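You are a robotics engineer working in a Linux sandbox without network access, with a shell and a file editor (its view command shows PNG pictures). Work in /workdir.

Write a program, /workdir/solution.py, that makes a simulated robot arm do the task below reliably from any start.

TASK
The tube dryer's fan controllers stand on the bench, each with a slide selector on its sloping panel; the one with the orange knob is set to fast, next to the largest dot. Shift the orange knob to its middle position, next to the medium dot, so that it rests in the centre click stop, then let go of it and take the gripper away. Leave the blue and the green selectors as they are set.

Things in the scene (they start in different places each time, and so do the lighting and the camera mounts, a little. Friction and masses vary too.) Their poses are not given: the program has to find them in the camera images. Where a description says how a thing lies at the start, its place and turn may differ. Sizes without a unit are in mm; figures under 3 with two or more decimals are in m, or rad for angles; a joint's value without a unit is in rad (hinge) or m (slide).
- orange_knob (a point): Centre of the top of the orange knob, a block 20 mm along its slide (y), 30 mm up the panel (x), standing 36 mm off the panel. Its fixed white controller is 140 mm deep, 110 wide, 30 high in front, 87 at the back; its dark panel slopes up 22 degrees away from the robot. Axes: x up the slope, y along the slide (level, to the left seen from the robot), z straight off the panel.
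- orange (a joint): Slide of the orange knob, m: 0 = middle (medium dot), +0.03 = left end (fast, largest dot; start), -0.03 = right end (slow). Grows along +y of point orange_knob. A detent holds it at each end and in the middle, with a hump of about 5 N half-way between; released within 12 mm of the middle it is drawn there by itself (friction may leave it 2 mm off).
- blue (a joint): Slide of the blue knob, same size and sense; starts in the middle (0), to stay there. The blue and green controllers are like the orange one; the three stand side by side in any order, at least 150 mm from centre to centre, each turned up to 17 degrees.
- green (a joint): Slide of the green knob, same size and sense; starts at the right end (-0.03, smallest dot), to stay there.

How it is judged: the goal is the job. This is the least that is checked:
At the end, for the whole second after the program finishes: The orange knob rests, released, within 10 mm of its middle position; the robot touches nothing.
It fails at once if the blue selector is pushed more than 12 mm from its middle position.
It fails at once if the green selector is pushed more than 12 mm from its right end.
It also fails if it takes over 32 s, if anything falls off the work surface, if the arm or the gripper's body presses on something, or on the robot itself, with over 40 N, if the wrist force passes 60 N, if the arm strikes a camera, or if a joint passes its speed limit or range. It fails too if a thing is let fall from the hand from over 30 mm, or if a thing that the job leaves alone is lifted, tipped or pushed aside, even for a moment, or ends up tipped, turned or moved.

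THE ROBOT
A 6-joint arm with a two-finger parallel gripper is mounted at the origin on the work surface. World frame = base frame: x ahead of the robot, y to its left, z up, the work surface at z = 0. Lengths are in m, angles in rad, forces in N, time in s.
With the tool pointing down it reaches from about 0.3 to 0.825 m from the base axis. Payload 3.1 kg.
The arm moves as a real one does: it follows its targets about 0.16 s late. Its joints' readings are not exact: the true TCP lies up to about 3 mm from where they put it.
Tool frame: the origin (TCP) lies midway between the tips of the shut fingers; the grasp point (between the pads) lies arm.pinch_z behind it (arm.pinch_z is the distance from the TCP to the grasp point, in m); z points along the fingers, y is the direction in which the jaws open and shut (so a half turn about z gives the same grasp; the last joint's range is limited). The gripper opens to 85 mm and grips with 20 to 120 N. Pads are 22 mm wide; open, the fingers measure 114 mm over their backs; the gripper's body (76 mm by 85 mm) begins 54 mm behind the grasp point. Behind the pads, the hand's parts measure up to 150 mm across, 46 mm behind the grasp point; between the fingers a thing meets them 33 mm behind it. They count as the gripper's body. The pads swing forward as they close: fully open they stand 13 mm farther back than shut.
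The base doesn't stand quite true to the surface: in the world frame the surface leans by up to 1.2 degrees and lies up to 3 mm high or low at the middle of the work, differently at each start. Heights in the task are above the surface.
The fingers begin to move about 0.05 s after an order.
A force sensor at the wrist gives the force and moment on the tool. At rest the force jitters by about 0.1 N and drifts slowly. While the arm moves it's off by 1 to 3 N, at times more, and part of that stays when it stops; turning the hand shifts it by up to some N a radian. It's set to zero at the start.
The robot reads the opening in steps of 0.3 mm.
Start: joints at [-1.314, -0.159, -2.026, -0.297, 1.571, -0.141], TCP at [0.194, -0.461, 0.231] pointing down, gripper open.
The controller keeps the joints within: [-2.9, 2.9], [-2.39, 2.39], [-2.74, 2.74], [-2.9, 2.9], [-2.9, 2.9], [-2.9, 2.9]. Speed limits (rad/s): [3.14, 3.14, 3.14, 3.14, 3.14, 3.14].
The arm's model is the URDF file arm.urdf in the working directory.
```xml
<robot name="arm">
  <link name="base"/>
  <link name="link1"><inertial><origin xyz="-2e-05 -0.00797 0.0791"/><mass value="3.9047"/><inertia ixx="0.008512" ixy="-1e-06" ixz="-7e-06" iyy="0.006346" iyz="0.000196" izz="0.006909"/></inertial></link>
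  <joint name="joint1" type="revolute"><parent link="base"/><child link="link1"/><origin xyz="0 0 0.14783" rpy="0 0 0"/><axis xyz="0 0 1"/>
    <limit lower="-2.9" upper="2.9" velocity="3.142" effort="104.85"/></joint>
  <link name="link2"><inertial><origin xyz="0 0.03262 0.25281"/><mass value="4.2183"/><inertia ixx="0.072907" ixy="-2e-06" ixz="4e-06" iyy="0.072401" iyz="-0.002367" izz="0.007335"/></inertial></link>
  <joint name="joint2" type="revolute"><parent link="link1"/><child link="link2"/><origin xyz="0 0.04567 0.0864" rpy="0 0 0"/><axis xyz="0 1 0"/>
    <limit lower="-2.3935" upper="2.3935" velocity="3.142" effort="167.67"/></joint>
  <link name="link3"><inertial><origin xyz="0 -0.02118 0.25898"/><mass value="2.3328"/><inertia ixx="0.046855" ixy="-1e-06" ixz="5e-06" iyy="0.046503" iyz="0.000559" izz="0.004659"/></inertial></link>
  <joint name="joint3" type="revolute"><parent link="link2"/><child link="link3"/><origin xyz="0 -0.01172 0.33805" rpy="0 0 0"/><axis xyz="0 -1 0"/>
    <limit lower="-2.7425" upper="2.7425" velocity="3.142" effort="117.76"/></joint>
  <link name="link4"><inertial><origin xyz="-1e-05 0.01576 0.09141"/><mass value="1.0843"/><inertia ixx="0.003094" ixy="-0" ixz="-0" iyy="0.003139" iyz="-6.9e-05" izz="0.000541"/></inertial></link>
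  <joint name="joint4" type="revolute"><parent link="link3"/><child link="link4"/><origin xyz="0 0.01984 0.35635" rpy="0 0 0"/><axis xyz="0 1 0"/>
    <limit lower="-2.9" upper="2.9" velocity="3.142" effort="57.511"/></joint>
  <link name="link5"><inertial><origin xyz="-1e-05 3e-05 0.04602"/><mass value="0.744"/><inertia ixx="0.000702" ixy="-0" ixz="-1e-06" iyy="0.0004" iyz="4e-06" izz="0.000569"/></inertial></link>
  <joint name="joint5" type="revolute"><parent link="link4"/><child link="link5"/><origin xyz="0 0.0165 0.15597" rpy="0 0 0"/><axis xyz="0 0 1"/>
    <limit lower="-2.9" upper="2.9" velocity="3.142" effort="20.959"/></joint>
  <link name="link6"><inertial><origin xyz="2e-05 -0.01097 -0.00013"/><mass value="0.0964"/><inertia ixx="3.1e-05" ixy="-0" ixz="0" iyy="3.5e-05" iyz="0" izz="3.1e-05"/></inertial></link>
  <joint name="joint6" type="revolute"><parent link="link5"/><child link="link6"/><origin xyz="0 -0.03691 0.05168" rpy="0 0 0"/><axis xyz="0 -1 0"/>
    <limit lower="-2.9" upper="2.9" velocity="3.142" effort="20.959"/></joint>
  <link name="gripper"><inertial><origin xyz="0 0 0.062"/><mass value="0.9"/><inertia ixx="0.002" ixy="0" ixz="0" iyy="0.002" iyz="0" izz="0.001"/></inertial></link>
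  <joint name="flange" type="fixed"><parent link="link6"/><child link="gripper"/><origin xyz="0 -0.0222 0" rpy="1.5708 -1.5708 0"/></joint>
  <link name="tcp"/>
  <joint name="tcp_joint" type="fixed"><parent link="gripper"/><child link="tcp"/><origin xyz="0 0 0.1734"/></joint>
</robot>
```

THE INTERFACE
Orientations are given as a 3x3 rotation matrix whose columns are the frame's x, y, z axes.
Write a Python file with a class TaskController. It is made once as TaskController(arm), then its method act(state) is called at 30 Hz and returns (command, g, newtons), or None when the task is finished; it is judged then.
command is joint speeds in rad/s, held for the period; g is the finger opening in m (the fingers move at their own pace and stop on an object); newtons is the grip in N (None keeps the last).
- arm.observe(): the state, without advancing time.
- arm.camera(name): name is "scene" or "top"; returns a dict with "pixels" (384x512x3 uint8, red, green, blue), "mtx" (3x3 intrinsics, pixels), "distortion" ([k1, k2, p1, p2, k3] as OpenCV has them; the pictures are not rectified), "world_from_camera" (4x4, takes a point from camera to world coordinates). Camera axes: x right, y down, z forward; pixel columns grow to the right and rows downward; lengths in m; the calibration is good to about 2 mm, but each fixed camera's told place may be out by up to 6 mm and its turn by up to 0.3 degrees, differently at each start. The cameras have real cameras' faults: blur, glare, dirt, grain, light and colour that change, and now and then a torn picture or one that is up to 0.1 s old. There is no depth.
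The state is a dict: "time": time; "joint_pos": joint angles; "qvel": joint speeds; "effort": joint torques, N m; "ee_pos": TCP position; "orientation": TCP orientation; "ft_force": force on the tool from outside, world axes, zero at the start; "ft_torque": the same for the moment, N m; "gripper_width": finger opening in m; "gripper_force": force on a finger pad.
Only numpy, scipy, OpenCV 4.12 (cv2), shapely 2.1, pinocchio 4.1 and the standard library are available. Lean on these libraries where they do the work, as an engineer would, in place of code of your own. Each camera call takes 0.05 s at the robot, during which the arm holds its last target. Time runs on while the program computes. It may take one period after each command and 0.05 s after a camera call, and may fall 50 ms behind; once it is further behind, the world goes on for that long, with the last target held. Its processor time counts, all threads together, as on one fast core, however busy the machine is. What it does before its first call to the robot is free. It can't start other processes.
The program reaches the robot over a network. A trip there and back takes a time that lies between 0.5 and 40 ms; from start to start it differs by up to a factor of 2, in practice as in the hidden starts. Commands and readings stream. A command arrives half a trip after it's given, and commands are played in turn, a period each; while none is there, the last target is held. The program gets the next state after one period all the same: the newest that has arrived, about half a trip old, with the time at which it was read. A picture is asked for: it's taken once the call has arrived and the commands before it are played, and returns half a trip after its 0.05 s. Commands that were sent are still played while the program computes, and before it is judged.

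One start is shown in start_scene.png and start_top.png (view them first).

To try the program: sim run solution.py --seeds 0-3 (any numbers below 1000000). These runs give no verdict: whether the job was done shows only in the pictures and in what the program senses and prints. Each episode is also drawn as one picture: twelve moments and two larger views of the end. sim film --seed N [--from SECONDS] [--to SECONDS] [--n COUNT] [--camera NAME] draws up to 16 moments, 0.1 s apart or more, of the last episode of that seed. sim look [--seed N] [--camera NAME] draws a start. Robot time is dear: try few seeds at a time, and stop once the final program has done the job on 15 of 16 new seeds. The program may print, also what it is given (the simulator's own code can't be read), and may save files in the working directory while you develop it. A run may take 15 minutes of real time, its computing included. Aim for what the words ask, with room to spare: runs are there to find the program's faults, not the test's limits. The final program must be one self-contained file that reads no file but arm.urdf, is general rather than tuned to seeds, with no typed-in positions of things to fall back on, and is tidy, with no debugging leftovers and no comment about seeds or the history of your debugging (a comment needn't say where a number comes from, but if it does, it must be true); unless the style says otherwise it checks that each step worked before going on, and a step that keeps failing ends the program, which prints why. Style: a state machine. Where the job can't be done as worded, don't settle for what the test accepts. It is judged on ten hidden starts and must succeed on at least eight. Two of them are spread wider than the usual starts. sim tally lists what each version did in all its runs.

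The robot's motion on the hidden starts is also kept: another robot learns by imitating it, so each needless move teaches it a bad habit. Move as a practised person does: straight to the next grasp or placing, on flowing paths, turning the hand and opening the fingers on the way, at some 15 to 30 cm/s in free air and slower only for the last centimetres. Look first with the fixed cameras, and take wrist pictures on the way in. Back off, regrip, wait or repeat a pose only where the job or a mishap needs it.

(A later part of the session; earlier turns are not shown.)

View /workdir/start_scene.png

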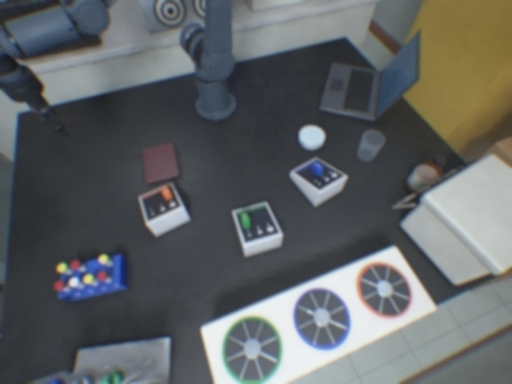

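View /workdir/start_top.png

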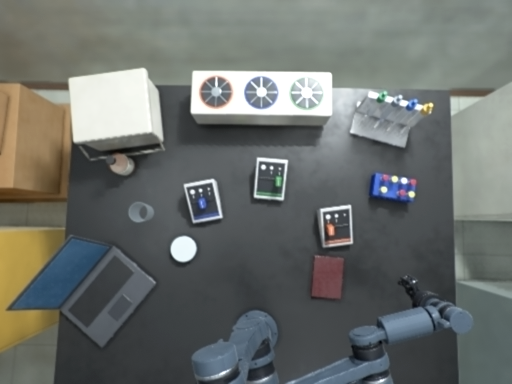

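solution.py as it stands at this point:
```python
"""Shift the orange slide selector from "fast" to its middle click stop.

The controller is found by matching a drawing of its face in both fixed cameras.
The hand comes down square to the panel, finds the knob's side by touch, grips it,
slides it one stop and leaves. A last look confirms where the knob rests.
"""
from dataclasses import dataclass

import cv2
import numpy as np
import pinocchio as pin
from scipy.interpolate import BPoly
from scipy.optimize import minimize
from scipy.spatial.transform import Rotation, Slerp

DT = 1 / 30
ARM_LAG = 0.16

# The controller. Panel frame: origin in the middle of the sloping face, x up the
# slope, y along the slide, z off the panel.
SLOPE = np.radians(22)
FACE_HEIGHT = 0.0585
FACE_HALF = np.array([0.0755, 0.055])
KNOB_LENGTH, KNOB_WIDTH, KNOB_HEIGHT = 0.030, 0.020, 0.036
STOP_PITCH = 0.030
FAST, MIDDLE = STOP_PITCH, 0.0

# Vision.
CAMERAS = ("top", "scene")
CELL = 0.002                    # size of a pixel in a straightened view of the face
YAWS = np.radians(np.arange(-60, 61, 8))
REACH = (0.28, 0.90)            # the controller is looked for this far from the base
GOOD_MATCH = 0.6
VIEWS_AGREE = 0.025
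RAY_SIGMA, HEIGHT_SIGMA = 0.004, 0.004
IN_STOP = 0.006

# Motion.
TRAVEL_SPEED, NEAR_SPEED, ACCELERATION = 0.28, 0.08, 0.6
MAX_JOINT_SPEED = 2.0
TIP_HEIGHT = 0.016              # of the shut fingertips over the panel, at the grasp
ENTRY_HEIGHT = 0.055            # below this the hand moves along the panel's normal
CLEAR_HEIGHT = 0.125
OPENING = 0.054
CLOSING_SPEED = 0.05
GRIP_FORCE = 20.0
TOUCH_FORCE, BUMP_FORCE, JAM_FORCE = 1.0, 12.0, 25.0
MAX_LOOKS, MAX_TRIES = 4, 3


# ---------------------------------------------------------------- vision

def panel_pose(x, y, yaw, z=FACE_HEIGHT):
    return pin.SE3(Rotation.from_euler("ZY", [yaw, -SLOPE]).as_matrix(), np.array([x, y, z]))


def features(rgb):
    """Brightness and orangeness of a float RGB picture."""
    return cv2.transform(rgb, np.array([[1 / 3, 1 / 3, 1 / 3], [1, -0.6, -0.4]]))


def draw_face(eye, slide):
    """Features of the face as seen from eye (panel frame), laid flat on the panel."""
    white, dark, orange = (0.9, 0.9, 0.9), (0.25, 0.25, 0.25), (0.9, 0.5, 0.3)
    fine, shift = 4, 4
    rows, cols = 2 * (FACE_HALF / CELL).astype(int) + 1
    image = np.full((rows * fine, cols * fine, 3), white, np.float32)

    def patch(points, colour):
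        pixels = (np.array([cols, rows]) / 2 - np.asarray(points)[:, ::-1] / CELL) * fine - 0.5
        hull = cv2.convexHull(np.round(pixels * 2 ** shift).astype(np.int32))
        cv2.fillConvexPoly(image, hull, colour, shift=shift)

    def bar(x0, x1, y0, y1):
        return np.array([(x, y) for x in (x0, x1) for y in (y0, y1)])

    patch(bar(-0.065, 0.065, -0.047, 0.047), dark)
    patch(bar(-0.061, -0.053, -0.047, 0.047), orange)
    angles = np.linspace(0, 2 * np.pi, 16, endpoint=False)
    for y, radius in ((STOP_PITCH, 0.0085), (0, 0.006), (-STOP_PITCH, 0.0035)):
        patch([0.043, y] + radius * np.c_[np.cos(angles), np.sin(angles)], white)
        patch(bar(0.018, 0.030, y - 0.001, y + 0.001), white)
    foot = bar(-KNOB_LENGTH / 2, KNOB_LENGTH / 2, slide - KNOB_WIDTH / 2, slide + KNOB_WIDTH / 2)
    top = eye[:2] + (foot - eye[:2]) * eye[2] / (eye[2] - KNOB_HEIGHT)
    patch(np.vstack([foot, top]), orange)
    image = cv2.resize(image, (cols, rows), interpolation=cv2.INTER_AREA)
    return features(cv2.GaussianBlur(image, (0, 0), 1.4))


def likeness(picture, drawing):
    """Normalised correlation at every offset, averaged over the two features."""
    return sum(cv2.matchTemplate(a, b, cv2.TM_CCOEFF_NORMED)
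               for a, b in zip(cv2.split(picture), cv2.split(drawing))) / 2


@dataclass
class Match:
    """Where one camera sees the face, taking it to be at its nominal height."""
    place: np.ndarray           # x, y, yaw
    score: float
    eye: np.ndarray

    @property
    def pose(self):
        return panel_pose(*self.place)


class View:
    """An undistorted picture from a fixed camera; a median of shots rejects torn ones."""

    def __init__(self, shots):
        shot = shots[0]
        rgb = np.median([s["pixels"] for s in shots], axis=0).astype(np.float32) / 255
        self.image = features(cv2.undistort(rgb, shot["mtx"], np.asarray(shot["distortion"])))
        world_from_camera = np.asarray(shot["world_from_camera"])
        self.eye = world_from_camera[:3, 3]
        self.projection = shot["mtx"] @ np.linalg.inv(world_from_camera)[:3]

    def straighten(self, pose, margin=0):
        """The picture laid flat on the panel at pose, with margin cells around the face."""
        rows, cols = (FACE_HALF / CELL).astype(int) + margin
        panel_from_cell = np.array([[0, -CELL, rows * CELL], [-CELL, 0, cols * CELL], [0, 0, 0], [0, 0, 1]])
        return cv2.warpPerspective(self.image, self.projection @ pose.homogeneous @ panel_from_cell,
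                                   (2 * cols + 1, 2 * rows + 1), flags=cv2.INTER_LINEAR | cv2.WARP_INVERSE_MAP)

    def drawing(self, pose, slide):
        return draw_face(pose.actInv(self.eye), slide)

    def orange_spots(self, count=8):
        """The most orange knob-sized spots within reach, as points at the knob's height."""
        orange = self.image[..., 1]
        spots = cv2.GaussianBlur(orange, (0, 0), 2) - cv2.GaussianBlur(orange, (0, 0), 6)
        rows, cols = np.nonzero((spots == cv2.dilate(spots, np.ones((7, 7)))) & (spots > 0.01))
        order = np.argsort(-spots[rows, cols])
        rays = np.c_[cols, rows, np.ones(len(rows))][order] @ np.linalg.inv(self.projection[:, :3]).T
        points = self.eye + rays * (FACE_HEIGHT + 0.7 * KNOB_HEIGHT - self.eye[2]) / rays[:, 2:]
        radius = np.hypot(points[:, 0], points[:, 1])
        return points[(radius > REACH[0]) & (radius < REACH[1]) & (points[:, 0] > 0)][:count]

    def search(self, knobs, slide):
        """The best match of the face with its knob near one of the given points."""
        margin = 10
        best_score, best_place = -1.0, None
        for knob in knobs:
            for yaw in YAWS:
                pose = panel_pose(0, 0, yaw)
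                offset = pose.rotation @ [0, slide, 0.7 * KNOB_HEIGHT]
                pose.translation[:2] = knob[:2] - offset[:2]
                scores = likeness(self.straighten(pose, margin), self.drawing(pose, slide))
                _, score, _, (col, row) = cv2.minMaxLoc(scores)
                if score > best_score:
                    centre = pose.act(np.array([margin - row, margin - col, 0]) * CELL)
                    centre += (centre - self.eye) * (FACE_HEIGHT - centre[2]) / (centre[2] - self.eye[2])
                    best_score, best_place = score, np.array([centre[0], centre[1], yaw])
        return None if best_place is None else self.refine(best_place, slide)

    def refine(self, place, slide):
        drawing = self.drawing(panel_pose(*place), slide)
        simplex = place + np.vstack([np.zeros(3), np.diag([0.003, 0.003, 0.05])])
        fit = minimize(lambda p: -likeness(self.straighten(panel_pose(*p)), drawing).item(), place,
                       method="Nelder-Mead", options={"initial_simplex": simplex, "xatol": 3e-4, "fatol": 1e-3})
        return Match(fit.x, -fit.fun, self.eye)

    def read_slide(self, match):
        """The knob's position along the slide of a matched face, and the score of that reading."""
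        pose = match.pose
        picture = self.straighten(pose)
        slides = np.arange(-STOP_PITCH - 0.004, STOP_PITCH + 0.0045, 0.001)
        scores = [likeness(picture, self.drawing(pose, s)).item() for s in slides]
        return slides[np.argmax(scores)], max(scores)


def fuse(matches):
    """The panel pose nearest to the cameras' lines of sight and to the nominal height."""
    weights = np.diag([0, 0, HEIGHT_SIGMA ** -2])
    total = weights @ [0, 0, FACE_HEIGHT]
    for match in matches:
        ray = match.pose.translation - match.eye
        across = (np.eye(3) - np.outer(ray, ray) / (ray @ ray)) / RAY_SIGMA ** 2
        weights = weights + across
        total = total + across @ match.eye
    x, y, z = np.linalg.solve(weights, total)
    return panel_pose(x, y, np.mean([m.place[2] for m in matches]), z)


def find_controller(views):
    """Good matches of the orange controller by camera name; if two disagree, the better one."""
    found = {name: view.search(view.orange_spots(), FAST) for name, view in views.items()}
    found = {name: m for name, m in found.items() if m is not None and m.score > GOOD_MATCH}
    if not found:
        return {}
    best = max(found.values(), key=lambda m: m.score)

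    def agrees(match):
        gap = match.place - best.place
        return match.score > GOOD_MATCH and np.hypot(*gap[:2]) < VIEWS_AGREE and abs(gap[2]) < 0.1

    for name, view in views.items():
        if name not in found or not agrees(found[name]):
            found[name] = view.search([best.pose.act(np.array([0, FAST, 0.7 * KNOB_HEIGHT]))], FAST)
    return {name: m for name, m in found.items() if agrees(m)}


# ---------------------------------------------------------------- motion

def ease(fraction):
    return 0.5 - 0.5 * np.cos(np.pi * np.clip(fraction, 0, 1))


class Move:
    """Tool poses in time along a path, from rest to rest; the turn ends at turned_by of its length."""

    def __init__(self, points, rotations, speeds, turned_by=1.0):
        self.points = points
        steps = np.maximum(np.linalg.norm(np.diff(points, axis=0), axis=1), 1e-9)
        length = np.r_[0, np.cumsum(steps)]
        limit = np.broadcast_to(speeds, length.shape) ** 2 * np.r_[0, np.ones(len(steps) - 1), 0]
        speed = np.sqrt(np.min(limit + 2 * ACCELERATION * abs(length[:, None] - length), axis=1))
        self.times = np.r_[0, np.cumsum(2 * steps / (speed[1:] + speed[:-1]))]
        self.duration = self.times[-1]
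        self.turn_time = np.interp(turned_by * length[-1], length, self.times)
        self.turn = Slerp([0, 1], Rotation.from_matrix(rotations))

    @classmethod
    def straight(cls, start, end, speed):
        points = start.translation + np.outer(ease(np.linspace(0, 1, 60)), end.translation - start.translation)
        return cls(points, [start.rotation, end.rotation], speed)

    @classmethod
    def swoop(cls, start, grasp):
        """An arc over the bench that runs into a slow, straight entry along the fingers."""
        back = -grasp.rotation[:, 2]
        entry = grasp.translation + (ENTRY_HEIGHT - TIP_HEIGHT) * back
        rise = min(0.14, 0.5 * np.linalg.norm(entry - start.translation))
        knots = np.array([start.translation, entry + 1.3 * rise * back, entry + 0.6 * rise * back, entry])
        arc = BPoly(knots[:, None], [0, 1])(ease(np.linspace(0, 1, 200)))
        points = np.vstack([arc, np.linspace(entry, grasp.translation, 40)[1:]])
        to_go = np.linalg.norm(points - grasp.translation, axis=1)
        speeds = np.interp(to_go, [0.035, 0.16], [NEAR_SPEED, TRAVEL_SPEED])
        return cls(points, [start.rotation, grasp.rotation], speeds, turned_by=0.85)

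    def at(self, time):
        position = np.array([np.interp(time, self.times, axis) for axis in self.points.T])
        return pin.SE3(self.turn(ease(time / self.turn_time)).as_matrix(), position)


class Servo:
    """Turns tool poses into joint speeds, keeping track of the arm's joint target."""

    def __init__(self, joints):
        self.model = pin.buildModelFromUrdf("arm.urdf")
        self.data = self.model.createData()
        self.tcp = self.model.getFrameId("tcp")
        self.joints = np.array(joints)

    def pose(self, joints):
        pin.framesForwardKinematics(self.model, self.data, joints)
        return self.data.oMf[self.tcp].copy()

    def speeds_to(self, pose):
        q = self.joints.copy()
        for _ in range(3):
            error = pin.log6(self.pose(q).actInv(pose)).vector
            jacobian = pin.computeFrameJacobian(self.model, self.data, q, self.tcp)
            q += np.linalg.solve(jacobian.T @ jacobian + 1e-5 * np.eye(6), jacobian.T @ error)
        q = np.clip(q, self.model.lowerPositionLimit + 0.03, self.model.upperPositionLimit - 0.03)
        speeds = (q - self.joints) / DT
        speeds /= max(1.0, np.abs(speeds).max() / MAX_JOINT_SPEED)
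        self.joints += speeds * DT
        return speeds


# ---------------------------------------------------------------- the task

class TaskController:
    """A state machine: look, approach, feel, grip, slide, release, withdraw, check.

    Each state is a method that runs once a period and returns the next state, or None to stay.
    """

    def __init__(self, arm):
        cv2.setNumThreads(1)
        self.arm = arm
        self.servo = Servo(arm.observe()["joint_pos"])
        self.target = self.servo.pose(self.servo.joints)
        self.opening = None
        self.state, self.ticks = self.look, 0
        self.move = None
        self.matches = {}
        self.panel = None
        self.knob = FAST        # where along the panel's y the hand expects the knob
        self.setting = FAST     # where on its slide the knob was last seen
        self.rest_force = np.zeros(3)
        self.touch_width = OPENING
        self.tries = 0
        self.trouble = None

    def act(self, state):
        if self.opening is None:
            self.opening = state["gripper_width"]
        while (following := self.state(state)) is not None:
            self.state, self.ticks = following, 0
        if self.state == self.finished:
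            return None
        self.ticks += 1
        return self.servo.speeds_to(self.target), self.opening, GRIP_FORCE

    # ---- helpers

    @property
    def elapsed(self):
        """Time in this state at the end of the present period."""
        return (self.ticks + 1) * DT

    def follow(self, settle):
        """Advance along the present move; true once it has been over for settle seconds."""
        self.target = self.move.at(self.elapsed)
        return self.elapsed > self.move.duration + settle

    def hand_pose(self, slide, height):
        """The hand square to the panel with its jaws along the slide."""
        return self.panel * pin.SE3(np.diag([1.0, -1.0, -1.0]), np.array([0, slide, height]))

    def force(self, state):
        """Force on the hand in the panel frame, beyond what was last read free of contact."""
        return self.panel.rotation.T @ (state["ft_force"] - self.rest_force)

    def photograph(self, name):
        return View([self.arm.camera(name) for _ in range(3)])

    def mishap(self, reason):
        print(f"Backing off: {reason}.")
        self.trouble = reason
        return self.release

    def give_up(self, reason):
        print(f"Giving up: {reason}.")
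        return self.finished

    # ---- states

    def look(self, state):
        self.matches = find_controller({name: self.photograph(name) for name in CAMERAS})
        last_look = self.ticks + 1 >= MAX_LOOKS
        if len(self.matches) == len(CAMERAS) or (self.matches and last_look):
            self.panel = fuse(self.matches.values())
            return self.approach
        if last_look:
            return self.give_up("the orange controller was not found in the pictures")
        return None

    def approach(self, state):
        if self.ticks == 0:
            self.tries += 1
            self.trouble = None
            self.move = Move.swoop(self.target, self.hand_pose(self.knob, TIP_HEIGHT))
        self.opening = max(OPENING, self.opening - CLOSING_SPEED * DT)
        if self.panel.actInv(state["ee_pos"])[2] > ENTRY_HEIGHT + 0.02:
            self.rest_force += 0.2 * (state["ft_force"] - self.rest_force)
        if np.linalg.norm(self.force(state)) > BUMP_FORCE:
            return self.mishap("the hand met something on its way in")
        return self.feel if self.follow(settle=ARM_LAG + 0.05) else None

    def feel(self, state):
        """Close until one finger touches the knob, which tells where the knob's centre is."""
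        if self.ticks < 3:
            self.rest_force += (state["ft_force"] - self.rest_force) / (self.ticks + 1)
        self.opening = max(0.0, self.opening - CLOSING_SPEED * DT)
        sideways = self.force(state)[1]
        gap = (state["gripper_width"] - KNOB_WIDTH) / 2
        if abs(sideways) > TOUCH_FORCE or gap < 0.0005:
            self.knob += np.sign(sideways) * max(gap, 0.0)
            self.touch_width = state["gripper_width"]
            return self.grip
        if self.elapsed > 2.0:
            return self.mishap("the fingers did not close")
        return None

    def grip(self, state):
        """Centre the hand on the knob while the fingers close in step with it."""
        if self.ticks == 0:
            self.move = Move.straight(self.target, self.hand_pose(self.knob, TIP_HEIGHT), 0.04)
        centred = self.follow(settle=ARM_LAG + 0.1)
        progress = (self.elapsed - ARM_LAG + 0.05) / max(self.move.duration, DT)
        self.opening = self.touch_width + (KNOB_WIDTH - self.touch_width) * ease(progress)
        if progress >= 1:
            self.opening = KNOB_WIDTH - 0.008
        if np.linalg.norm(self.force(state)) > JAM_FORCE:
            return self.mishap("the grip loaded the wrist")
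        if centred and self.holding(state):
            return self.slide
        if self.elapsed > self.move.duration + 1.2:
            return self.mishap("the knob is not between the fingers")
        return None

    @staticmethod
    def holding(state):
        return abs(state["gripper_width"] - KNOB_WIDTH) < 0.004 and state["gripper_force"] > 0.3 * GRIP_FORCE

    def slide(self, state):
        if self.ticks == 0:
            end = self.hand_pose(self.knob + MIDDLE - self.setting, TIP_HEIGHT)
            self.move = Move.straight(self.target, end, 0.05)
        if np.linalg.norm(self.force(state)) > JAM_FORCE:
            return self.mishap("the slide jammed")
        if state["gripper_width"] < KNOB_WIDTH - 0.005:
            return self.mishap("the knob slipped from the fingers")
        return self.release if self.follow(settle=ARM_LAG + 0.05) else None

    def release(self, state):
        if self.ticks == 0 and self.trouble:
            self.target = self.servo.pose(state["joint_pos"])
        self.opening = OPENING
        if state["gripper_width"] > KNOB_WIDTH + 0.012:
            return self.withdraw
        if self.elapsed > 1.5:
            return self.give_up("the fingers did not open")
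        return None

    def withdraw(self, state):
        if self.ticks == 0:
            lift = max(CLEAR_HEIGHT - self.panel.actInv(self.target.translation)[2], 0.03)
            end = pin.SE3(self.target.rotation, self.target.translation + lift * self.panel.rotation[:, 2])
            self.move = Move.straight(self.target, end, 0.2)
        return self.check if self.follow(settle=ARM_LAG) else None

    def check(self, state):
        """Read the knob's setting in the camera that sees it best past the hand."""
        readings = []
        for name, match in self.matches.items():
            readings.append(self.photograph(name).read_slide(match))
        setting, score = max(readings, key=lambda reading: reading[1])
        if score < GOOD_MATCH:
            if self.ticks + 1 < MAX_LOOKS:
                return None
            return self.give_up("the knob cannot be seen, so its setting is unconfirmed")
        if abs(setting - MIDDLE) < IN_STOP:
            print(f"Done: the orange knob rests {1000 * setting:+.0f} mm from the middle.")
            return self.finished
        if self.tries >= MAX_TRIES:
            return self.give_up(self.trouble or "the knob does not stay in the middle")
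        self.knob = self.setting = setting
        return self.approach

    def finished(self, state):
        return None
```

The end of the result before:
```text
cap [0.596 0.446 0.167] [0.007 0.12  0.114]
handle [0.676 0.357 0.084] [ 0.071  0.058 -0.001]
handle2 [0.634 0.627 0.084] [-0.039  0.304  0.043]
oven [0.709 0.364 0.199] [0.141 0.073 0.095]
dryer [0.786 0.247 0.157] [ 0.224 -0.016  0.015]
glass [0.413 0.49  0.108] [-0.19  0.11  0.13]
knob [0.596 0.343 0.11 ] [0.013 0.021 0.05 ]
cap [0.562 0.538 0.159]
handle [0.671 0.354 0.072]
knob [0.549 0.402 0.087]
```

```bash
cd /workdir; python3 - <<'E'
s=open('solution.py').read()
def rep(a,b,n=1):
    global s
    assert s.count(a)>=1,a
    s=s.replace(a,b)
rep('''The hand comes down square to the panel, finds the knob's side by touch, grips it,
slides it one stop and leaves. A last look confirms where the knob rests.
''','''The hand comes down square to the panel, centres itself on the knob by touch, grips
it, slides it one stop and leaves. A last look confirms where the knob rests.

The knob is held by its front and back: the hand's wide side then lies over the
controller, clear of whatever stands beside it, and closing cannot shift the slide.
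''')
rep("OPENING = 0.054","OPENING = 0.062")
rep("GRIP_FORCE = 20.0","GRIP_FORCE = 30.0")
rep('''    def speeds_to(self, pose):
        q = self.joints.copy()
        for _ in range(3):
            error = pin.log6(self.pose(q).actInv(pose)).vector
            jacobian = pin.computeFrameJacobian(self.model, self.data, q, self.tcp)
            q += np.linalg.solve(jacobian.T @ jacobian + 1e-5 * np.eye(6), jacobian.T @ error)
        q = np.clip(q, self.model.lowerPositionLimit + 0.03, self.model.upperPositionLimit - 0.03)
        speeds = (q - self.joints) / DT
''','''    def solve(self, pose, q):
        """Joint angles for a pose near the one at q."""
        for _ in range(3):
            error = pin.log6(self.pose(q).actInv(pose)).vector
            jacobian = pin.computeFrameJacobian(self.model, self.data, q, self.tcp)
            q = q + np.linalg.solve(jacobian.T @ jacobian + 1e-5 * np.eye(6), jacobian.T @ error)
        return q

    def joint_travel(self, move):
        """How far the joints turn over a move; infinite if one of them leaves its range."""
        path = [self.joints]
        for time in np.linspace(0, move.duration, 30):
            path.append(self.solve(move.at(time), path[-1]))
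        if np.any(np.abs(path) > self.limits):
            return np.inf
        return np.abs(np.diff(path, axis=0)).sum()

    def speeds_to(self, pose):
        q = np.clip(self.solve(pose, self.joints), -self.limits, self.limits)
        speeds = (q - self.joints) / DT
''')
rep('''        self.joints = np.array(joints)
''','''        self.limits = self.model.upperPositionLimit - 0.05
        self.joints = np.array(joints)
''')
rep('''        self.knob = FAST        # where along the panel's y the hand expects the knob
        self.setting = FAST     # where on its slide the knob was last seen
''','''        self.setting = FAST     # where on its slide the knob was last seen
''')
rep('''    def hand_pose(self, slide, height):
        """The hand square to the panel with its jaws along the slide."""
        return self.panel * pin.SE3(np.diag([1.0, -1.0, -1.0]), np.array([0, slide, height]))
''','''    def grasps(self):
        """The two hand poses on the knob that are square to the panel, jaws up and down the slope."""
        place = np.array([0, self.setting, TIP_HEIGHT])
        return [self.panel * pin.SE3(np.array([[0, side, 0], [side, 0, 0], [0, 0, -1.0]]), place)
                for side in (1, -1)]

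    def shift(self, offset, speed):
        """A straight move of the hand by an offset in the panel frame."""
        return Move.straight(self.target, self.panel.rotation @ offset, speed)
''')
rep('''    def straight(cls, start, end, speed):
        points = start.translation + np.outer(ease(np.linspace(0, 1, 60)), end.translation - start.translation)
        return cls(points, [start.rotation, end.rotation], speed)''','''    def straight(cls, start, offset, speed):
        points = start.translation + np.outer(ease(np.linspace(0, 1, 60)), offset)
        return cls(points, [start.rotation, start.rotation], speed)''')
rep('''            self.move = Move.swoop(self.target, self.hand_pose(self.knob, TIP_HEIGHT))
''','''            moves = [Move.swoop(self.target, grasp) for grasp in self.grasps()]
            travels = [self.servo.joint_travel(move) for move in moves]
            if min(travels) == np.inf:
                return self.give_up("the knob is out of the arm's range")
            self.move = moves[np.argmin(travels)]
''')
rep('''        sideways = self.force(state)[1]
        gap = (state["gripper_width"] - KNOB_WIDTH) / 2
        if abs(sideways) > TOUCH_FORCE or gap < 0.0005:
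            self.knob += np.sign(sideways) * max(gap, 0.0)
''','''        push = self.force(state)[0]
        gap = (state["gripper_width"] - KNOB_LENGTH) / 2
        if abs(push) > TOUCH_FORCE or gap < 0.0005:
            self.move = self.shift([np.sign(push) * max(gap, 0.0), 0, 0], 0.04)
''')
rep('''        if self.ticks == 0:
            self.move = Move.straight(self.target, self.hand_pose(self.knob, TIP_HEIGHT), 0.04)
''','')
rep('''            end = self.hand_pose(self.knob + MIDDLE - self.setting, TIP_HEIGHT)
            self.move = Move.straight(self.target, end, 0.05)
''','''            self.move = self.shift([0, MIDDLE - self.setting, 0], 0.05)
''')
rep('''            end = pin.SE3(self.target.rotation, self.target.translation + lift * self.panel.rotation[:, 2])
            self.move = Move.straight(self.target, end, 0.2)
''','''            self.move = self.shift([0, 0, lift], 0.2)
''')
rep("self.knob = self.setting = setting","self.setting = setting")
i=s.index('    def grip(')
s=s[:i]+s[i:].replace('KNOB_WIDTH','KNOB_LENGTH')
open('solution.py','w').write(s)
E
cat > dbg_tail.py <<'E'

import pickle as _pk, time as _t
_Base = TaskController
class TaskController(_Base):
    def __init__(s, arm):
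        super().__init__(arm); s.log=[]; s.shots=[]; s.last=None
    def photograph(s, name):
        sh=[s.arm.camera(name) for _ in range(3)]; s.shots.append((name,sh)); return View(sh)
    def act(s, st):
        r=super().act(st)
        n=s.state.__name__
        s.log.append(dict(st,name=n,target=s.target.translation.copy(),g=s.opening,qc=s.servo.joints.copy()))
        if n!=s.last:
            s.last=n
            print('%.2f'%st['time'],n,'w=%.1f'%(1e3*st['gripper_width']), None if s.panel is None else (np.round(1e3*s.panel.actInv(st['ee_pos']),1),np.round(s.force(st),1)))
        if r is None:
            tag='%.3f_%.3f'%tuple(s.panel.translation[:2]) if s.panel is not None else str(_t.time())
            print(tag,{k:(np.round(m.place,3),round(m.score,2)) for k,m in s.matches.items()})
            _pk.dump(dict(log=s.log,shots=s.shots,panel=None if s.panel is None else s.panel.homogeneous),open('data/r%s.pkl'%tag,'wb'))
        return r
E
cat > kin.py <<'E'
import numpy as np, solution as S, pinocchio as pin
np.set_printoptions(precision=2,suppress=True,linewidth=200)
class A:
    def observe(s): return {'joint_pos':np.array([-1.314, -0.159, -2.026, -0.297, 1.571, -0.141])}
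for x in (.38,.55,.74):
  for y in (-.4,0,.42):
    for yaw in (-.8,0,.8):
        c=S.TaskController(A());c.panel=S.panel_pose(x,y,yaw)
        ms=[S.Move.swoop(c.target,g) for g in c.grasps()];tr=[c.servo.joint_travel(m) for m in ms];m=ms[np.argmin(tr)]
        v=[];e=0;zs=[]
        for t in np.arange(0,m.duration+.1,S.DT):
            v.append(c.servo.speeds_to(m.at(t)));p=c.servo.pose(c.servo.joints).translation;e=max(e,np.linalg.norm(p-m.at(t).translation));zs.append(np.linalg.norm(p[:2]))
        print(x,y,yaw,np.array(tr),'T%.1f'%m.duration,'v%.2f'%np.abs(v).max(),'err%.4f'%e,'rmin %.2f'%min(zs),c.servo.joints)
E
python3 kin.py
```

```text
0.38 -0.4 -0.8 [4.77 4.86] T2.2 v1.62 err0.0000 rmin 0.48 [-0.9   0.41 -2.37 -1.59  1.61 -1.67]
0.38 -0.4 0 [5.19 3.19] T2.0 v1.12 err0.0000 rmin 0.49 [-1.06  0.26 -2.38 -1.26  1.9   0.54]
0.38 -0.4 0.8 [5.18 1.77] T1.9 v0.44 err0.0000 rmin 0.50 [-1.12  0.2  -2.14 -0.63  1.93 -0.37]
0.38 0 -0.8 [inf inf] T3.3 v1.22 err0.0346 rmin 0.32 [ 0.05  0.06 -2.69 -1.49  1.29 -0.76]
0.38 0 0 [inf inf] T3.2 v1.87 err0.1639 rmin 0.30 [-0.14  0.18 -2.69 -1.87  1.62 -1.7 ]
0.38 0 0.8 [inf inf] T3.1 v2.00 err0.1325 rmin 0.31 [-0.39 -0.37 -2.69 -1.1   1.93  2.85]
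0.38 0.42 -0.8 [8.42  inf] T4.7 v1.29 err0.0000 rmin 0.26 [ 0.87  0.42 -1.91 -0.72  1.19  0.11]
0.38 0.42 0 [ 9.74 12.06] T4.6 v1.40 err0.0000 rmin 0.25 [ 0.87  0.43 -2.16 -1.28  1.28 -0.74]
0.38 0.42 0.8 [  inf 10.77] T4.5 v1.47 err0.0000 rmin 0.25 [ 0.76  0.43 -2.32 -1.56  1.59  1.53]
0.55 -0.4 -0.8 [4.28 4.92] T2.7 v1.16 err0.0000 rmin 0.50 [-0.67  0.63 -1.92 -1.36  1.52 -1.45]
0.55 -0.4 0 [5.01 3.54] T2.6 v0.97 err0.0000 rmin 0.50 [-0.8   0.55 -1.97 -1.22  1.84  0.81]
0.55 -0.4 0.8 [ inf 2.58] T2.5 v0.48 err0.0000 rmin 0.50 [-0.88  0.5  -1.78 -0.67  1.95 -0.11]
0.55 0 -0.8 [5.51 7.8 ] T3.6 v0.84 err0.0000 rmin 0.40 [ 0.03  0.41 -2.22 -1.32  1.29 -0.77]
0.55 0 0 [6.64 6.89] T3.5 v1.14 err0.0000 rmin 0.40 [-0.09  0.41 -2.37 -1.59  1.6  -1.65]
0.55 0 0.8 [ inf 4.88] T3.3 v1.00 err0.0000 rmin 0.42 [-0.25  0.26 -2.38 -1.27  1.9   0.55]
0.55 0.42 -0.8 [7.34  inf] T4.9 v1.00 err0.0000 rmin 0.33 [ 0.69  0.7  -1.5  -0.66  1.19 -0.09]
0.55 0.42 0 [ 8.4  10.25] T4.8 v0.99 err0.0000 rmin 0.32 [ 0.67  0.67 -1.77 -1.18  1.34 -0.94]
0.55 0.42 0.8 [ inf 8.73] T4.6 v0.91 err0.0000 rmin 0.33 [ 0.56  0.63 -1.92 -1.35  1.66  1.35]
0.74 -0.4 -0.8 [4.75 5.71] T3.3 v0.92 err0.0000 rmin 0.50 [-0.51  0.97 -1.23 -1.    1.46 -1.3 ]
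0.74 -0.4 0 [5.46 4.53] T3.2 v0.68 err0.0000 rmin 0.50 [-0.61  0.9  -1.34 -0.99  1.79  0.99]
0.74 -0.4 0.8 [ inf 3.61] T3.2 v0.61 err0.0000 rmin 0.50 [-0.69  0.9  -1.15 -0.51  1.95  0.09]
0.74 0 -0.8 [5.31 7.44] T4.0 v0.71 err0.0000 rmin 0.46 [ 0.02  0.78 -1.54 -1.01  1.29 -0.78]
0.74 0 0 [6.13 6.22] T3.9 v1.01 err0.0000 rmin 0.46 [-0.06  0.73 -1.73 -1.27  1.59 -1.63]
0.74 0 0.8 [ inf 4.55] T3.7 v0.64 err0.0000 rmin 0.47 [-0.18  0.65 -1.74 -1.04  1.89  0.63]
0.74 0.42 -0.8 [7.77  inf] T5.2 v1.21 err0.0000 rmin 0.39 [ 0.55  1.16 -0.69 -0.37  1.2  -0.24]
0.74 0.42 0 [7.92 9.36] T5.1 v0.91 err0.0000 rmin 0.38 [ 0.52  1.02 -1.12 -0.9   1.38 -1.08]
0.74 0.42 0.8 [ inf 7.67] T4.9 v0.76 err0.0000 rmin 0.39 [ 0.43  0.94 -1.29 -1.02  1.71  1.22]
```

```bash
cd /workdir; python3 - <<'E'
s=open('solution.py').read()
a=s[s.index("        rise = min(0.14"):s.index("        arc = BPoly")]
b='''        rise = min(0.08, 0.3 * np.linalg.norm(entry - start.translation))
        above = entry + rise * back
        crest = 0.25 * start.translation + 0.75 * above
        crest[:2] *= np.hypot(*entry[:2]) / np.hypot(*crest[:2]) * 1.1      # swing round the base
        crest[2] = above[2] + rise
        knots = np.array([start.translation, crest, above + [0, 0, rise], entry + 0.6 * rise * back, entry])
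'''
s=s.replace(a,b).replace("upperPositionLimit - 0.05","upperPositionLimit - 0.03")
open('solution.py','w').write(s)
E
cat > kin2.py <<'E'
import numpy as np, solution as S, pinocchio as pin, cv2
class A:
    def observe(s): return {'joint_pos':np.array([-1.314, -0.159, -2.026, -0.297, 1.571, -0.141])}
im=np.full((900,1500,3),255,np.uint8)
for x in (.36,.38,.40,.42,.44,.5,.7,.76):
  row=''
  for y in (-.4,-.2,-.1,0,.1,.2,.42):
    for yaw in (-.7,0,.7):
        c=S.TaskController(A());c.panel=S.panel_pose(x,y,yaw)
        ms=[S.Move.swoop(c.target,g) for g in c.grasps()];tr=[c.servo.joint_travel(m) for m in ms];m=ms[np.argmin(tr)]
        row+='X' if min(tr)==np.inf else '.'
        if x in(.44,.7) and yaw==0 and y in(-.4,0,.42):
            P=m.points
            cv2.polylines(im,[np.int32(np.c_[500-P[:,1]*1000,850-P[:,0]*1000])],0,(255,0,0))
            d=np.linalg.norm((P-P[-1])[:,:2],axis=1)
            cv2.polylines(im,[np.int32(np.c_[1480-d*1000,(400 if x>.5 else 890)-P[:,2]*1000])],0,(0,0,255))
            print(x,y,m.duration,P[:,2].max())
    row+=' '
  print(x,row)
cv2.imwrite('z.png',im)
E
python3 kin2.py
```

View /workdir/z.png

```text
0.36 ... XX. XXX XXX XXX .XX ... 
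0.38 ... XX. XXX XXX .XX ..X ... 
0.4 ... .X. XXX XXX .XX ..X ... 
0.42 ... ... .XX .XX .XX ... ... 
0.44 -0.4 2.3106246352156448 0.24788021334162114
0.44 0 3.31996018799634 0.24788021334162114
0.44 0.42 4.784486181532329 0.24788021334162114
0.44 ... ... .X. .XX ..X ... ... 
0.5 ... ... ... ... ... ... ... 
0.7 -0.4 3.201600562272411 0.24788021334162114
0.7 0 3.880511735049774 0.24788021334162114
0.7 0.42 5.115059839311306 0.24788021334162114
0.7 ... ... ... ... ... ... ... 
0.76 ... ... ... ... ... ... ...
```

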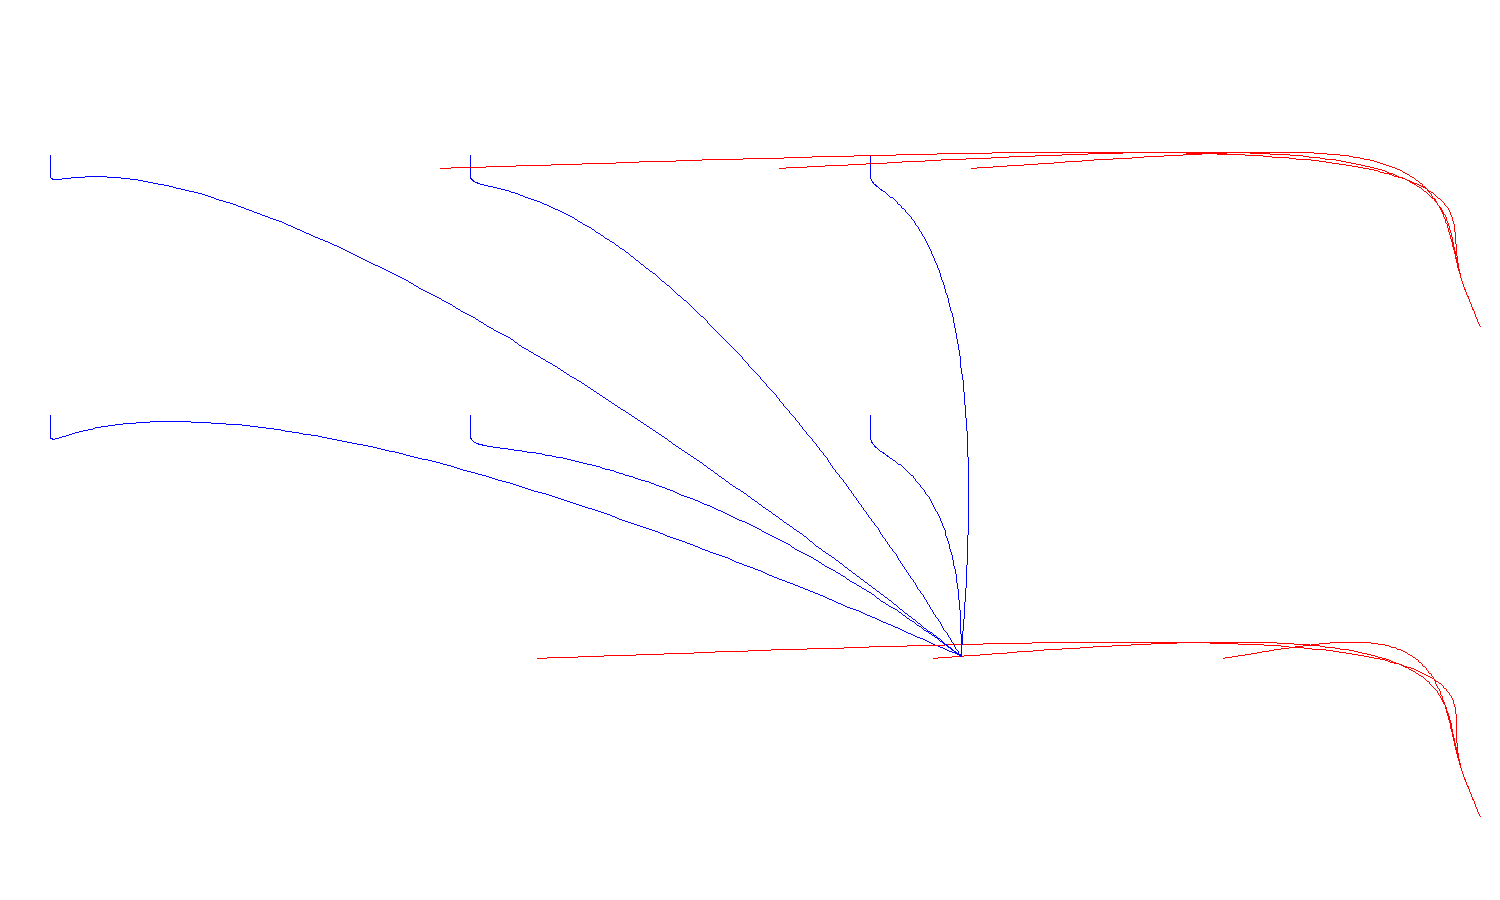

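```bash
cd /workdir; python3 - <<'E'
s=open('solution.py').read()
def rep(a,b):
    global s
    assert s.count(a)>=1,a
    s=s.replace(a,b)
def between(a,b,new):
    global s
    i=s.index(a);j=s.index(b,i);s=s[:i]+new+s[j:]
rep('''The hand comes down square to the panel, centres itself on the knob by touch, grips
it, slides it one stop and leaves. A last look confirms where the knob rests.

The knob is held by its front and back: the hand's wide side then lies over the
controller, clear of whatever stands beside it, and closing cannot shift the slide.
''','''The hand comes down on the knob, centres itself on it by touch, grips it, slides it
one stop and leaves. A last look confirms where the knob rests.
''')
between("TIP_HEIGHT =","CLOSING_SPEED",'''MAX_ELBOW_FOLD = 2.55
TIP_HEIGHT = 0.017              # of the shut fingertips over the panel, at the grasp
ENTRY_LENGTH = 0.04             # the straight end of the approach
WITHDRAWAL = 0.11
FINGER_GAP = 0.016              # on either side of the knob, on the way in and out
''')
rep("(ENTRY_HEIGHT - TIP_HEIGHT) * back","ENTRY_LENGTH * back")
rep('''class Servo:''','''@dataclass
class Grasp:
    pose: pin.SE3
    size: float                 # of the knob between the jaws

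    @property
    def jaw_axis(self):
        return self.pose.rotation[:, 1]

    @property
    def opening(self):
        return self.size + 2 * FINGER_GAP


def grasp_choices(panel, slide):
    """Pairs of grasps a half turn apart, the preferred pair first.

    Square to the panel on the knob's front and back, the hand's wide side lies over the
    controller, clear of tall things beside it. Near the base the elbow cannot fold that
    far, so there an upright hand takes the knob by its sides.
    """
    tip = panel.act(np.array([0, slide, TIP_HEIGHT]))
    uphill, along, normal = panel.rotation.T
    for jaws, fingers, size in ((uphill, -normal, KNOB_LENGTH), (along, np.array([0, 0, -1.0]), KNOB_WIDTH)):
        yield [Grasp(pin.SE3(np.column_stack([np.cross(y, fingers), y, fingers]), tip), size)
               for y in (jaws, -jaws)]


class Servo:''')
rep('''infinite if one of them leaves its range."""''','''infinite if the arm cannot make it with ease."""''')
rep('''        if np.any(np.abs(path) > self.limits):
''','''        extremes = np.abs(path).max(axis=0)
        if np.any(extremes > self.limits) or extremes[2] > MAX_ELBOW_FOLD:
''')
rep("        self.touch_width = OPENING\n","        self.touch_width = None\n")
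rep("        self.panel = None\n","        self.panel = None\n        self.grasp = None\n")
rep("look, approach, feel","look, plan, approach, feel")
between("    def grasps(self)","    def photograph",'''    def force(self, state):
        """Force on the hand beyond what was last read free of contact."""
        return state["ft_force"] - self.rest_force

    def load(self, state):
        return np.linalg.norm(self.force(state))

    def holding(self, state):
        return abs(state["gripper_width"] - self.grasp.size) < 0.004 and state["gripper_force"] > 0.3 * GRIP_FORCE

''')
rep('''values())
            return self.approach''','''values())
            return self.plan''')
between("    def approach(","    def check(",'''    def plan(self, state):
        self.tries += 1
        self.trouble = None
        for grasps in grasp_choices(self.panel, self.setting):
            moves = [Move.swoop(self.target, grasp.pose) for grasp in grasps]
            travels = [self.servo.joint_travel(move) for move in moves]
            best = np.argmin(travels)
            if np.isfinite(travels[best]):
                self.grasp, self.move = grasps[best], moves[best]
                return self.approach
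        return self.give_up("the knob is out of the arm's range")

    def approach(self, state):
        self.opening = max(self.grasp.opening, self.opening - CLOSING_SPEED * DT)
        if np.linalg.norm(state["ee_pos"] - self.grasp.pose.translation) > ENTRY_LENGTH:
            self.rest_force += 0.1 * self.force(state)
        if self.load(state) > BUMP_FORCE:
            return self.mishap("the hand met something on its way in")
        return self.feel if self.follow(settle=ARM_LAG + 0.05) else None

    def feel(self, state):
        """Close until one finger touches the knob, which tells where the knob's centre is."""
        if self.ticks < 3:
            self.rest_force += self.force(state) / (self.ticks + 1)
        self.opening = max(0.0, self.opening - CLOSING_SPEED * DT)
        push = self.force(state) @ self.grasp.jaw_axis
        gap = (state["gripper_width"] - self.grasp.size) / 2
        if abs(push) > TOUCH_FORCE or gap < 0.0005:
            self.move = Move.straight(self.target, np.sign(push) * max(gap, 0.0) * self.grasp.jaw_axis, 0.04)
            self.touch_width = state["gripper_width"]
            return self.grip
        if self.elapsed > 2.0:
            return self.mishap("the fingers did not close")
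        return None

    def grip(self, state):
        """Centre the hand on the knob while the fingers close in step with it."""
        centred = self.follow(settle=ARM_LAG + 0.1)
        progress = (self.elapsed - ARM_LAG + 0.05) / max(self.move.duration, DT)
        self.opening = self.touch_width + (self.grasp.size - self.touch_width) * ease(progress)
        if progress >= 1:
            self.opening = self.grasp.size - 0.008
        if self.load(state) > JAM_FORCE:
            return self.mishap("the grip loaded the wrist")
        if centred and self.holding(state):
            return self.slide
        if self.elapsed > self.move.duration + 1.2:
            return self.mishap("the knob is not between the fingers")
        return None

    def slide(self, state):
        if self.ticks == 0:
            self.move = Move.straight(self.target, (MIDDLE - self.setting) * self.panel.rotation[:, 1], 0.05)
        if self.load(state) > JAM_FORCE:
            return self.mishap("the slide jammed")
        if state["gripper_width"] < self.grasp.size - 0.005:
            return self.mishap("the knob slipped from the fingers")
        return self.release if self.follow(settle=ARM_LAG + 0.05) else None

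    def release(self, state):
        if self.ticks == 0 and self.trouble:
            self.target = self.servo.pose(state["joint_pos"])
        self.opening = self.grasp.opening
        if state["gripper_width"] > self.grasp.size + FINGER_GAP:
            return self.withdraw
        if self.elapsed > 1.5:
            return self.give_up("the fingers did not open")
        return None

    def withdraw(self, state):
        if self.ticks == 0:
            self.move = Move.straight(self.target, -WITHDRAWAL * self.target.rotation[:, 2], 0.2)
        return self.check if self.follow(settle=ARM_LAG) else None

''')
rep('''        self.setting = setting
        return self.approach''','''        self.setting = setting
        return self.plan''')
open('solution.py','w').write(s)
E
cat > kin2.py <<'E'
import numpy as np, solution as S, pinocchio as pin, time
class A:
    def observe(s): return {'joint_pos':np.array([-1.314, -0.159, -2.026, -0.297, 1.571, -0.141])}
c=S.TaskController(A());c.give_up=lambda r:None
for x in (.34,.36,.38,.40,.42,.44,.47,.5,.55,.7,.76,.8):
  row=''
  for y in (-.45,-.3,-.2,-.1,0,.1,.2,.3,.36,.45):
    for yaw in (-.7,0,.7):
        c.panel=S.panel_pose(x,y,yaw)
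        row+='X' if c.plan(None) is None else ('.' if c.grasp.size>.025 else 'u')
    row+=' '
  print('%.2f'%x,row)
E
time python3 kin2.py; sed -i 's/np.round(s.force(st),1)/np.round(s.panel.rotation.T@s.force(st),1)/' dbg_tail.py
```

```text
0.34 ... uu. XXX XXX XXX XXX uuX .uu .uu .uu 
0.36 ... uu. uXX XXX XXX XXX .uX .uu .uu .u. 
0.38 ... uu. uuX XXX XXX uXX .uu .uu .u. .u. 
0.40 ... uu. uuu uXX uXX uuX .uu .uu ... ... 
0.42 ... ... uuu uuu uuX uuu .uu ... ... ... 
0.44 ... ... uu. uuu uuu .uu .uu ... ... ... 
0.47 ... ... .u. .uu .uu .uu ..u ... ... ... 
0.50 ... ... ... .u. .uu ..u ... ... ... ... 
0.55 ... ... ... ... ... ... ... ... ... ... 
0.70 ... ... ... ... ... ... ... ... ... ... 
0.76 ... ... ... ... ... ... ... ... ... ... 
0.80 ... ... ... ... ... ... ... ... ... ... 

real	0m3.111s
user	0m3.672s
sys	0m0.040s
```

```bash
cd /workdir; python3 - <<'E'
s=open('solution.py').read()
def rep(a,b):
    global s
    assert s.count(a)>=1,a
    s=s.replace(a,b)
rep("MAX_ELBOW_FOLD = 2.55","ELBOW_FOLDS = (2.55, 2.7)       # preferred limit of the elbow's angle, and the last resort")
rep("def joint_travel(self, move):","def joint_travel(self, move, elbow_fold):")
rep("infinite if the arm cannot make it with ease.","infinite if one of them would go too far.")
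rep("MAX_ELBOW_FOLD","elbow_fold")
rep("for grasps in grasp_choices(self.panel, self.setting):","for elbow_fold, grasps in product(ELBOW_FOLDS, grasp_choices(self.panel, self.setting)):")
rep("joint_travel(move) for","joint_travel(move, elbow_fold) for")
rep("import dataclass\n","import dataclass\nfrom itertools import product\n")
open('solution.py','w').write(s)
E
python3 kin2.py | head -5; cat solution.py dbg_tail.py > dbg.py; sim run dbg.py --seeds 2-3
```

```text
0.34 ... uu. uuu uXX uXX uuX uuu .uu .uu .uu 
0.36 ... uu. uu. uuX uuX uuu .uu .uu .uu .u. 
0.38 ... uu. uu. uuu uuu uuu .uu .uu .u. .u. 
0.40 ... uu. uuu uuu uuu uuu .uu .uu ... ... 
0.42 ... ... uuu uuu uuu uuu .uu ... ... ... 
seed 2: ran (17.19 s, 0.78 s of it while the program computed)
  peaks (forces smoothed over 0.04 s; joint_speed as a share of its limit): {'wrist_N': 22.54, 'joint_speed': 0.23}
  printed:
    0.00 approach w=85.4 (array([ -89.5, -859.4,  213.7]), array([0., 0., 0.]))
    5.66 feel w=61.9 (array([ 6.6, 30.9, 20.9]), array([0., 0., 0.]))
    6.09 grip w=42.7 (array([ 6. , 31.4, 20.5]), array([-6.8, -3.1,  5.6]))
    Backing off: the grip loaded the wrist.
    6.36 release w=37.1 (array([ 3.5, 32.9, 20.9]), array([-18.7,  -9.1,  19.4]))
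    6.53 withdraw w=49.0 (array([ 7.9, 30.5, 20.9]), array([ 0.4, -1.3, -1. ]))
    7.56 approach w=61.9 (array([  8.4,  34.9, 134.7]), array([ 0.3, -0.2,  0. ]))
    9.62 feel w=61.9 (array([ 6. , 31.8, 20.7]), array([0., 0., 0.]))
    10.05 grip w=42.7 (array([ 6. , 32.4, 20.5]), array([-5.8, -3.1,  5.5]))
    Backing off: the grip loaded the wrist.
    10.35 release w=34.4 (array([ 2.1, 34.1, 20.7]), array([-18.2,  -9. ,  15.6]))
    10.52 withdraw w=47.0 (array([ 7.4, 31.6, 20.9]), array([ 0.1,  0.1, -0.4]))
    11.55 approach w=61.9 (array([  7.3,  35.9, 134.4]), array([ 0.2, -0.1,  0.1]))
    13.53 feel w=61.9 (array([ 6. , 30.8, 20.6]), array([0., 0., 0.]))
    13.97 grip w=42.7 (array([ 6. , 31.3, 20.5]), array([-6. , -2.9,  5.3]))
    Backing off: the grip loaded the wrist.
    14.27 release w=34.4 (array([ 2.1, 33.1, 20.7]), array([-18.2,  -8.6,  15.7]))
    14.43 withdraw w=47.0 (array([ 7.4, 30.6, 20.9]), array([ 0.2, -0.7, -0.5]))
    Giving up: the grip loaded the wrist.
    15.47 finished w=61.9 (array([  7.3,  35. , 134.4]), array([ 0.4, -0.3,  0.2]))
    0.596_0.321 {'top': (array([ 0.601,  0.32 , -0.291]), np.float64(0.91)), 'scene': (array([ 0.59 ,  0.326, -0.288]), np.float64(0.83))}
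seed 3: ran (17.3 s, 0.86 s of it while the program computed)
  peaks (forces smoothed over 0.04 s; joint_speed as a share of its limit): {'wrist_N': 29.57, 'joint_speed': 0.23}
  printed:
    0.00 approach w=85.4 (array([-198.6, -353.5,  265. ]), array([0., 0., 0.]))
    4.12 feel w=52.0 (array([ 3.9, 28.8, 19.9]), array([0., 0., 0.]))
    4.62 grip w=29.5 (array([ 2. , 27. , 18.2]), array([-1.6,  4.7,  6.5]))
    5.06 slide w=19.2 (array([ 1.9, 30.2, 17.9]), array([-0.8,  4.5, 13.1]))
    Backing off: the slide jammed.
    5.42 release w=19.2 (array([ 1.8, 28.1, 17.9]), array([ 0.5, 16.9, 19.7]))
    5.62 withdraw w=40.1 (array([ 1.2, 21.2, 18.4]), array([ 0.1, -0.5,  0.5]))
    6.66 approach w=52.0 (array([ 41.2,  23. , 118.4]), array([-0.1,  0.3,  0.1]))
    8.58 feel w=52.0 (array([ 4.7, 26.3, 20.2]), array([ 0., -0., -0.]))
    9.05 grip w=31.1 (array([ 2.3, 26.5, 18.2]), array([ 0.7,  2.9, -0.9]))
    9.48 slide w=19.2 (array([ 1.4, 31. , 17.5]), array([-2.2,  3.4, 10.6]))
    Backing off: the slide jammed.
    9.88 release w=19.2 (array([ 1.4, 28.2, 17.5]), array([-0.4, 17.8, 19.8]))
    10.08 withdraw w=40.1 (array([ 0.8, 21. , 18.1]), array([-0. , -0. ,  0.1]))
    11.12 approach w=52.0 (array([ 41.1,  23.6, 118. ]), array([ 0.1,  0. , -0.1]))
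    13.03 feel w=52.0 (array([ 4.6, 26. , 20.1]), array([0., 0., 0.]))
    13.56 grip w=27.8 (array([ 2.5, 27.9, 18.1]), array([-1.7,  2.7,  3.7]))
    13.96 slide w=19.2 (array([ 2.4, 29.8, 18. ]), array([-0.2,  7.3, 14.2]))
    Backing off: the slide jammed.
    14.32 release w=19.2 (array([ 2.4, 27.1, 18. ]), array([ 1.3, 18.5, 20.7]))
    14.53 withdraw w=40.1 (array([ 1.4, 19.8, 18.5]), array([0.2, 0.2, 0.4]))
    Giving up: the slide jammed.
    15.56 finished w=52.0 (array([ 41.6,  22. , 118.5]), array([ 0.2, -0.1,  0.1]))
    0.466_-0.094 {'top': (array([ 0.465, -0.096,  0.028]), np.float64(0.91)), 'scene': (array([ 0.468, -0.093,  0.046]), np.float64(0.88))}
seed 2 drawn, picture: /workdir/pics/film_8_2.png
seed 3 drawn, picture: /workdir/pics/film_8_3.png
2 run
```

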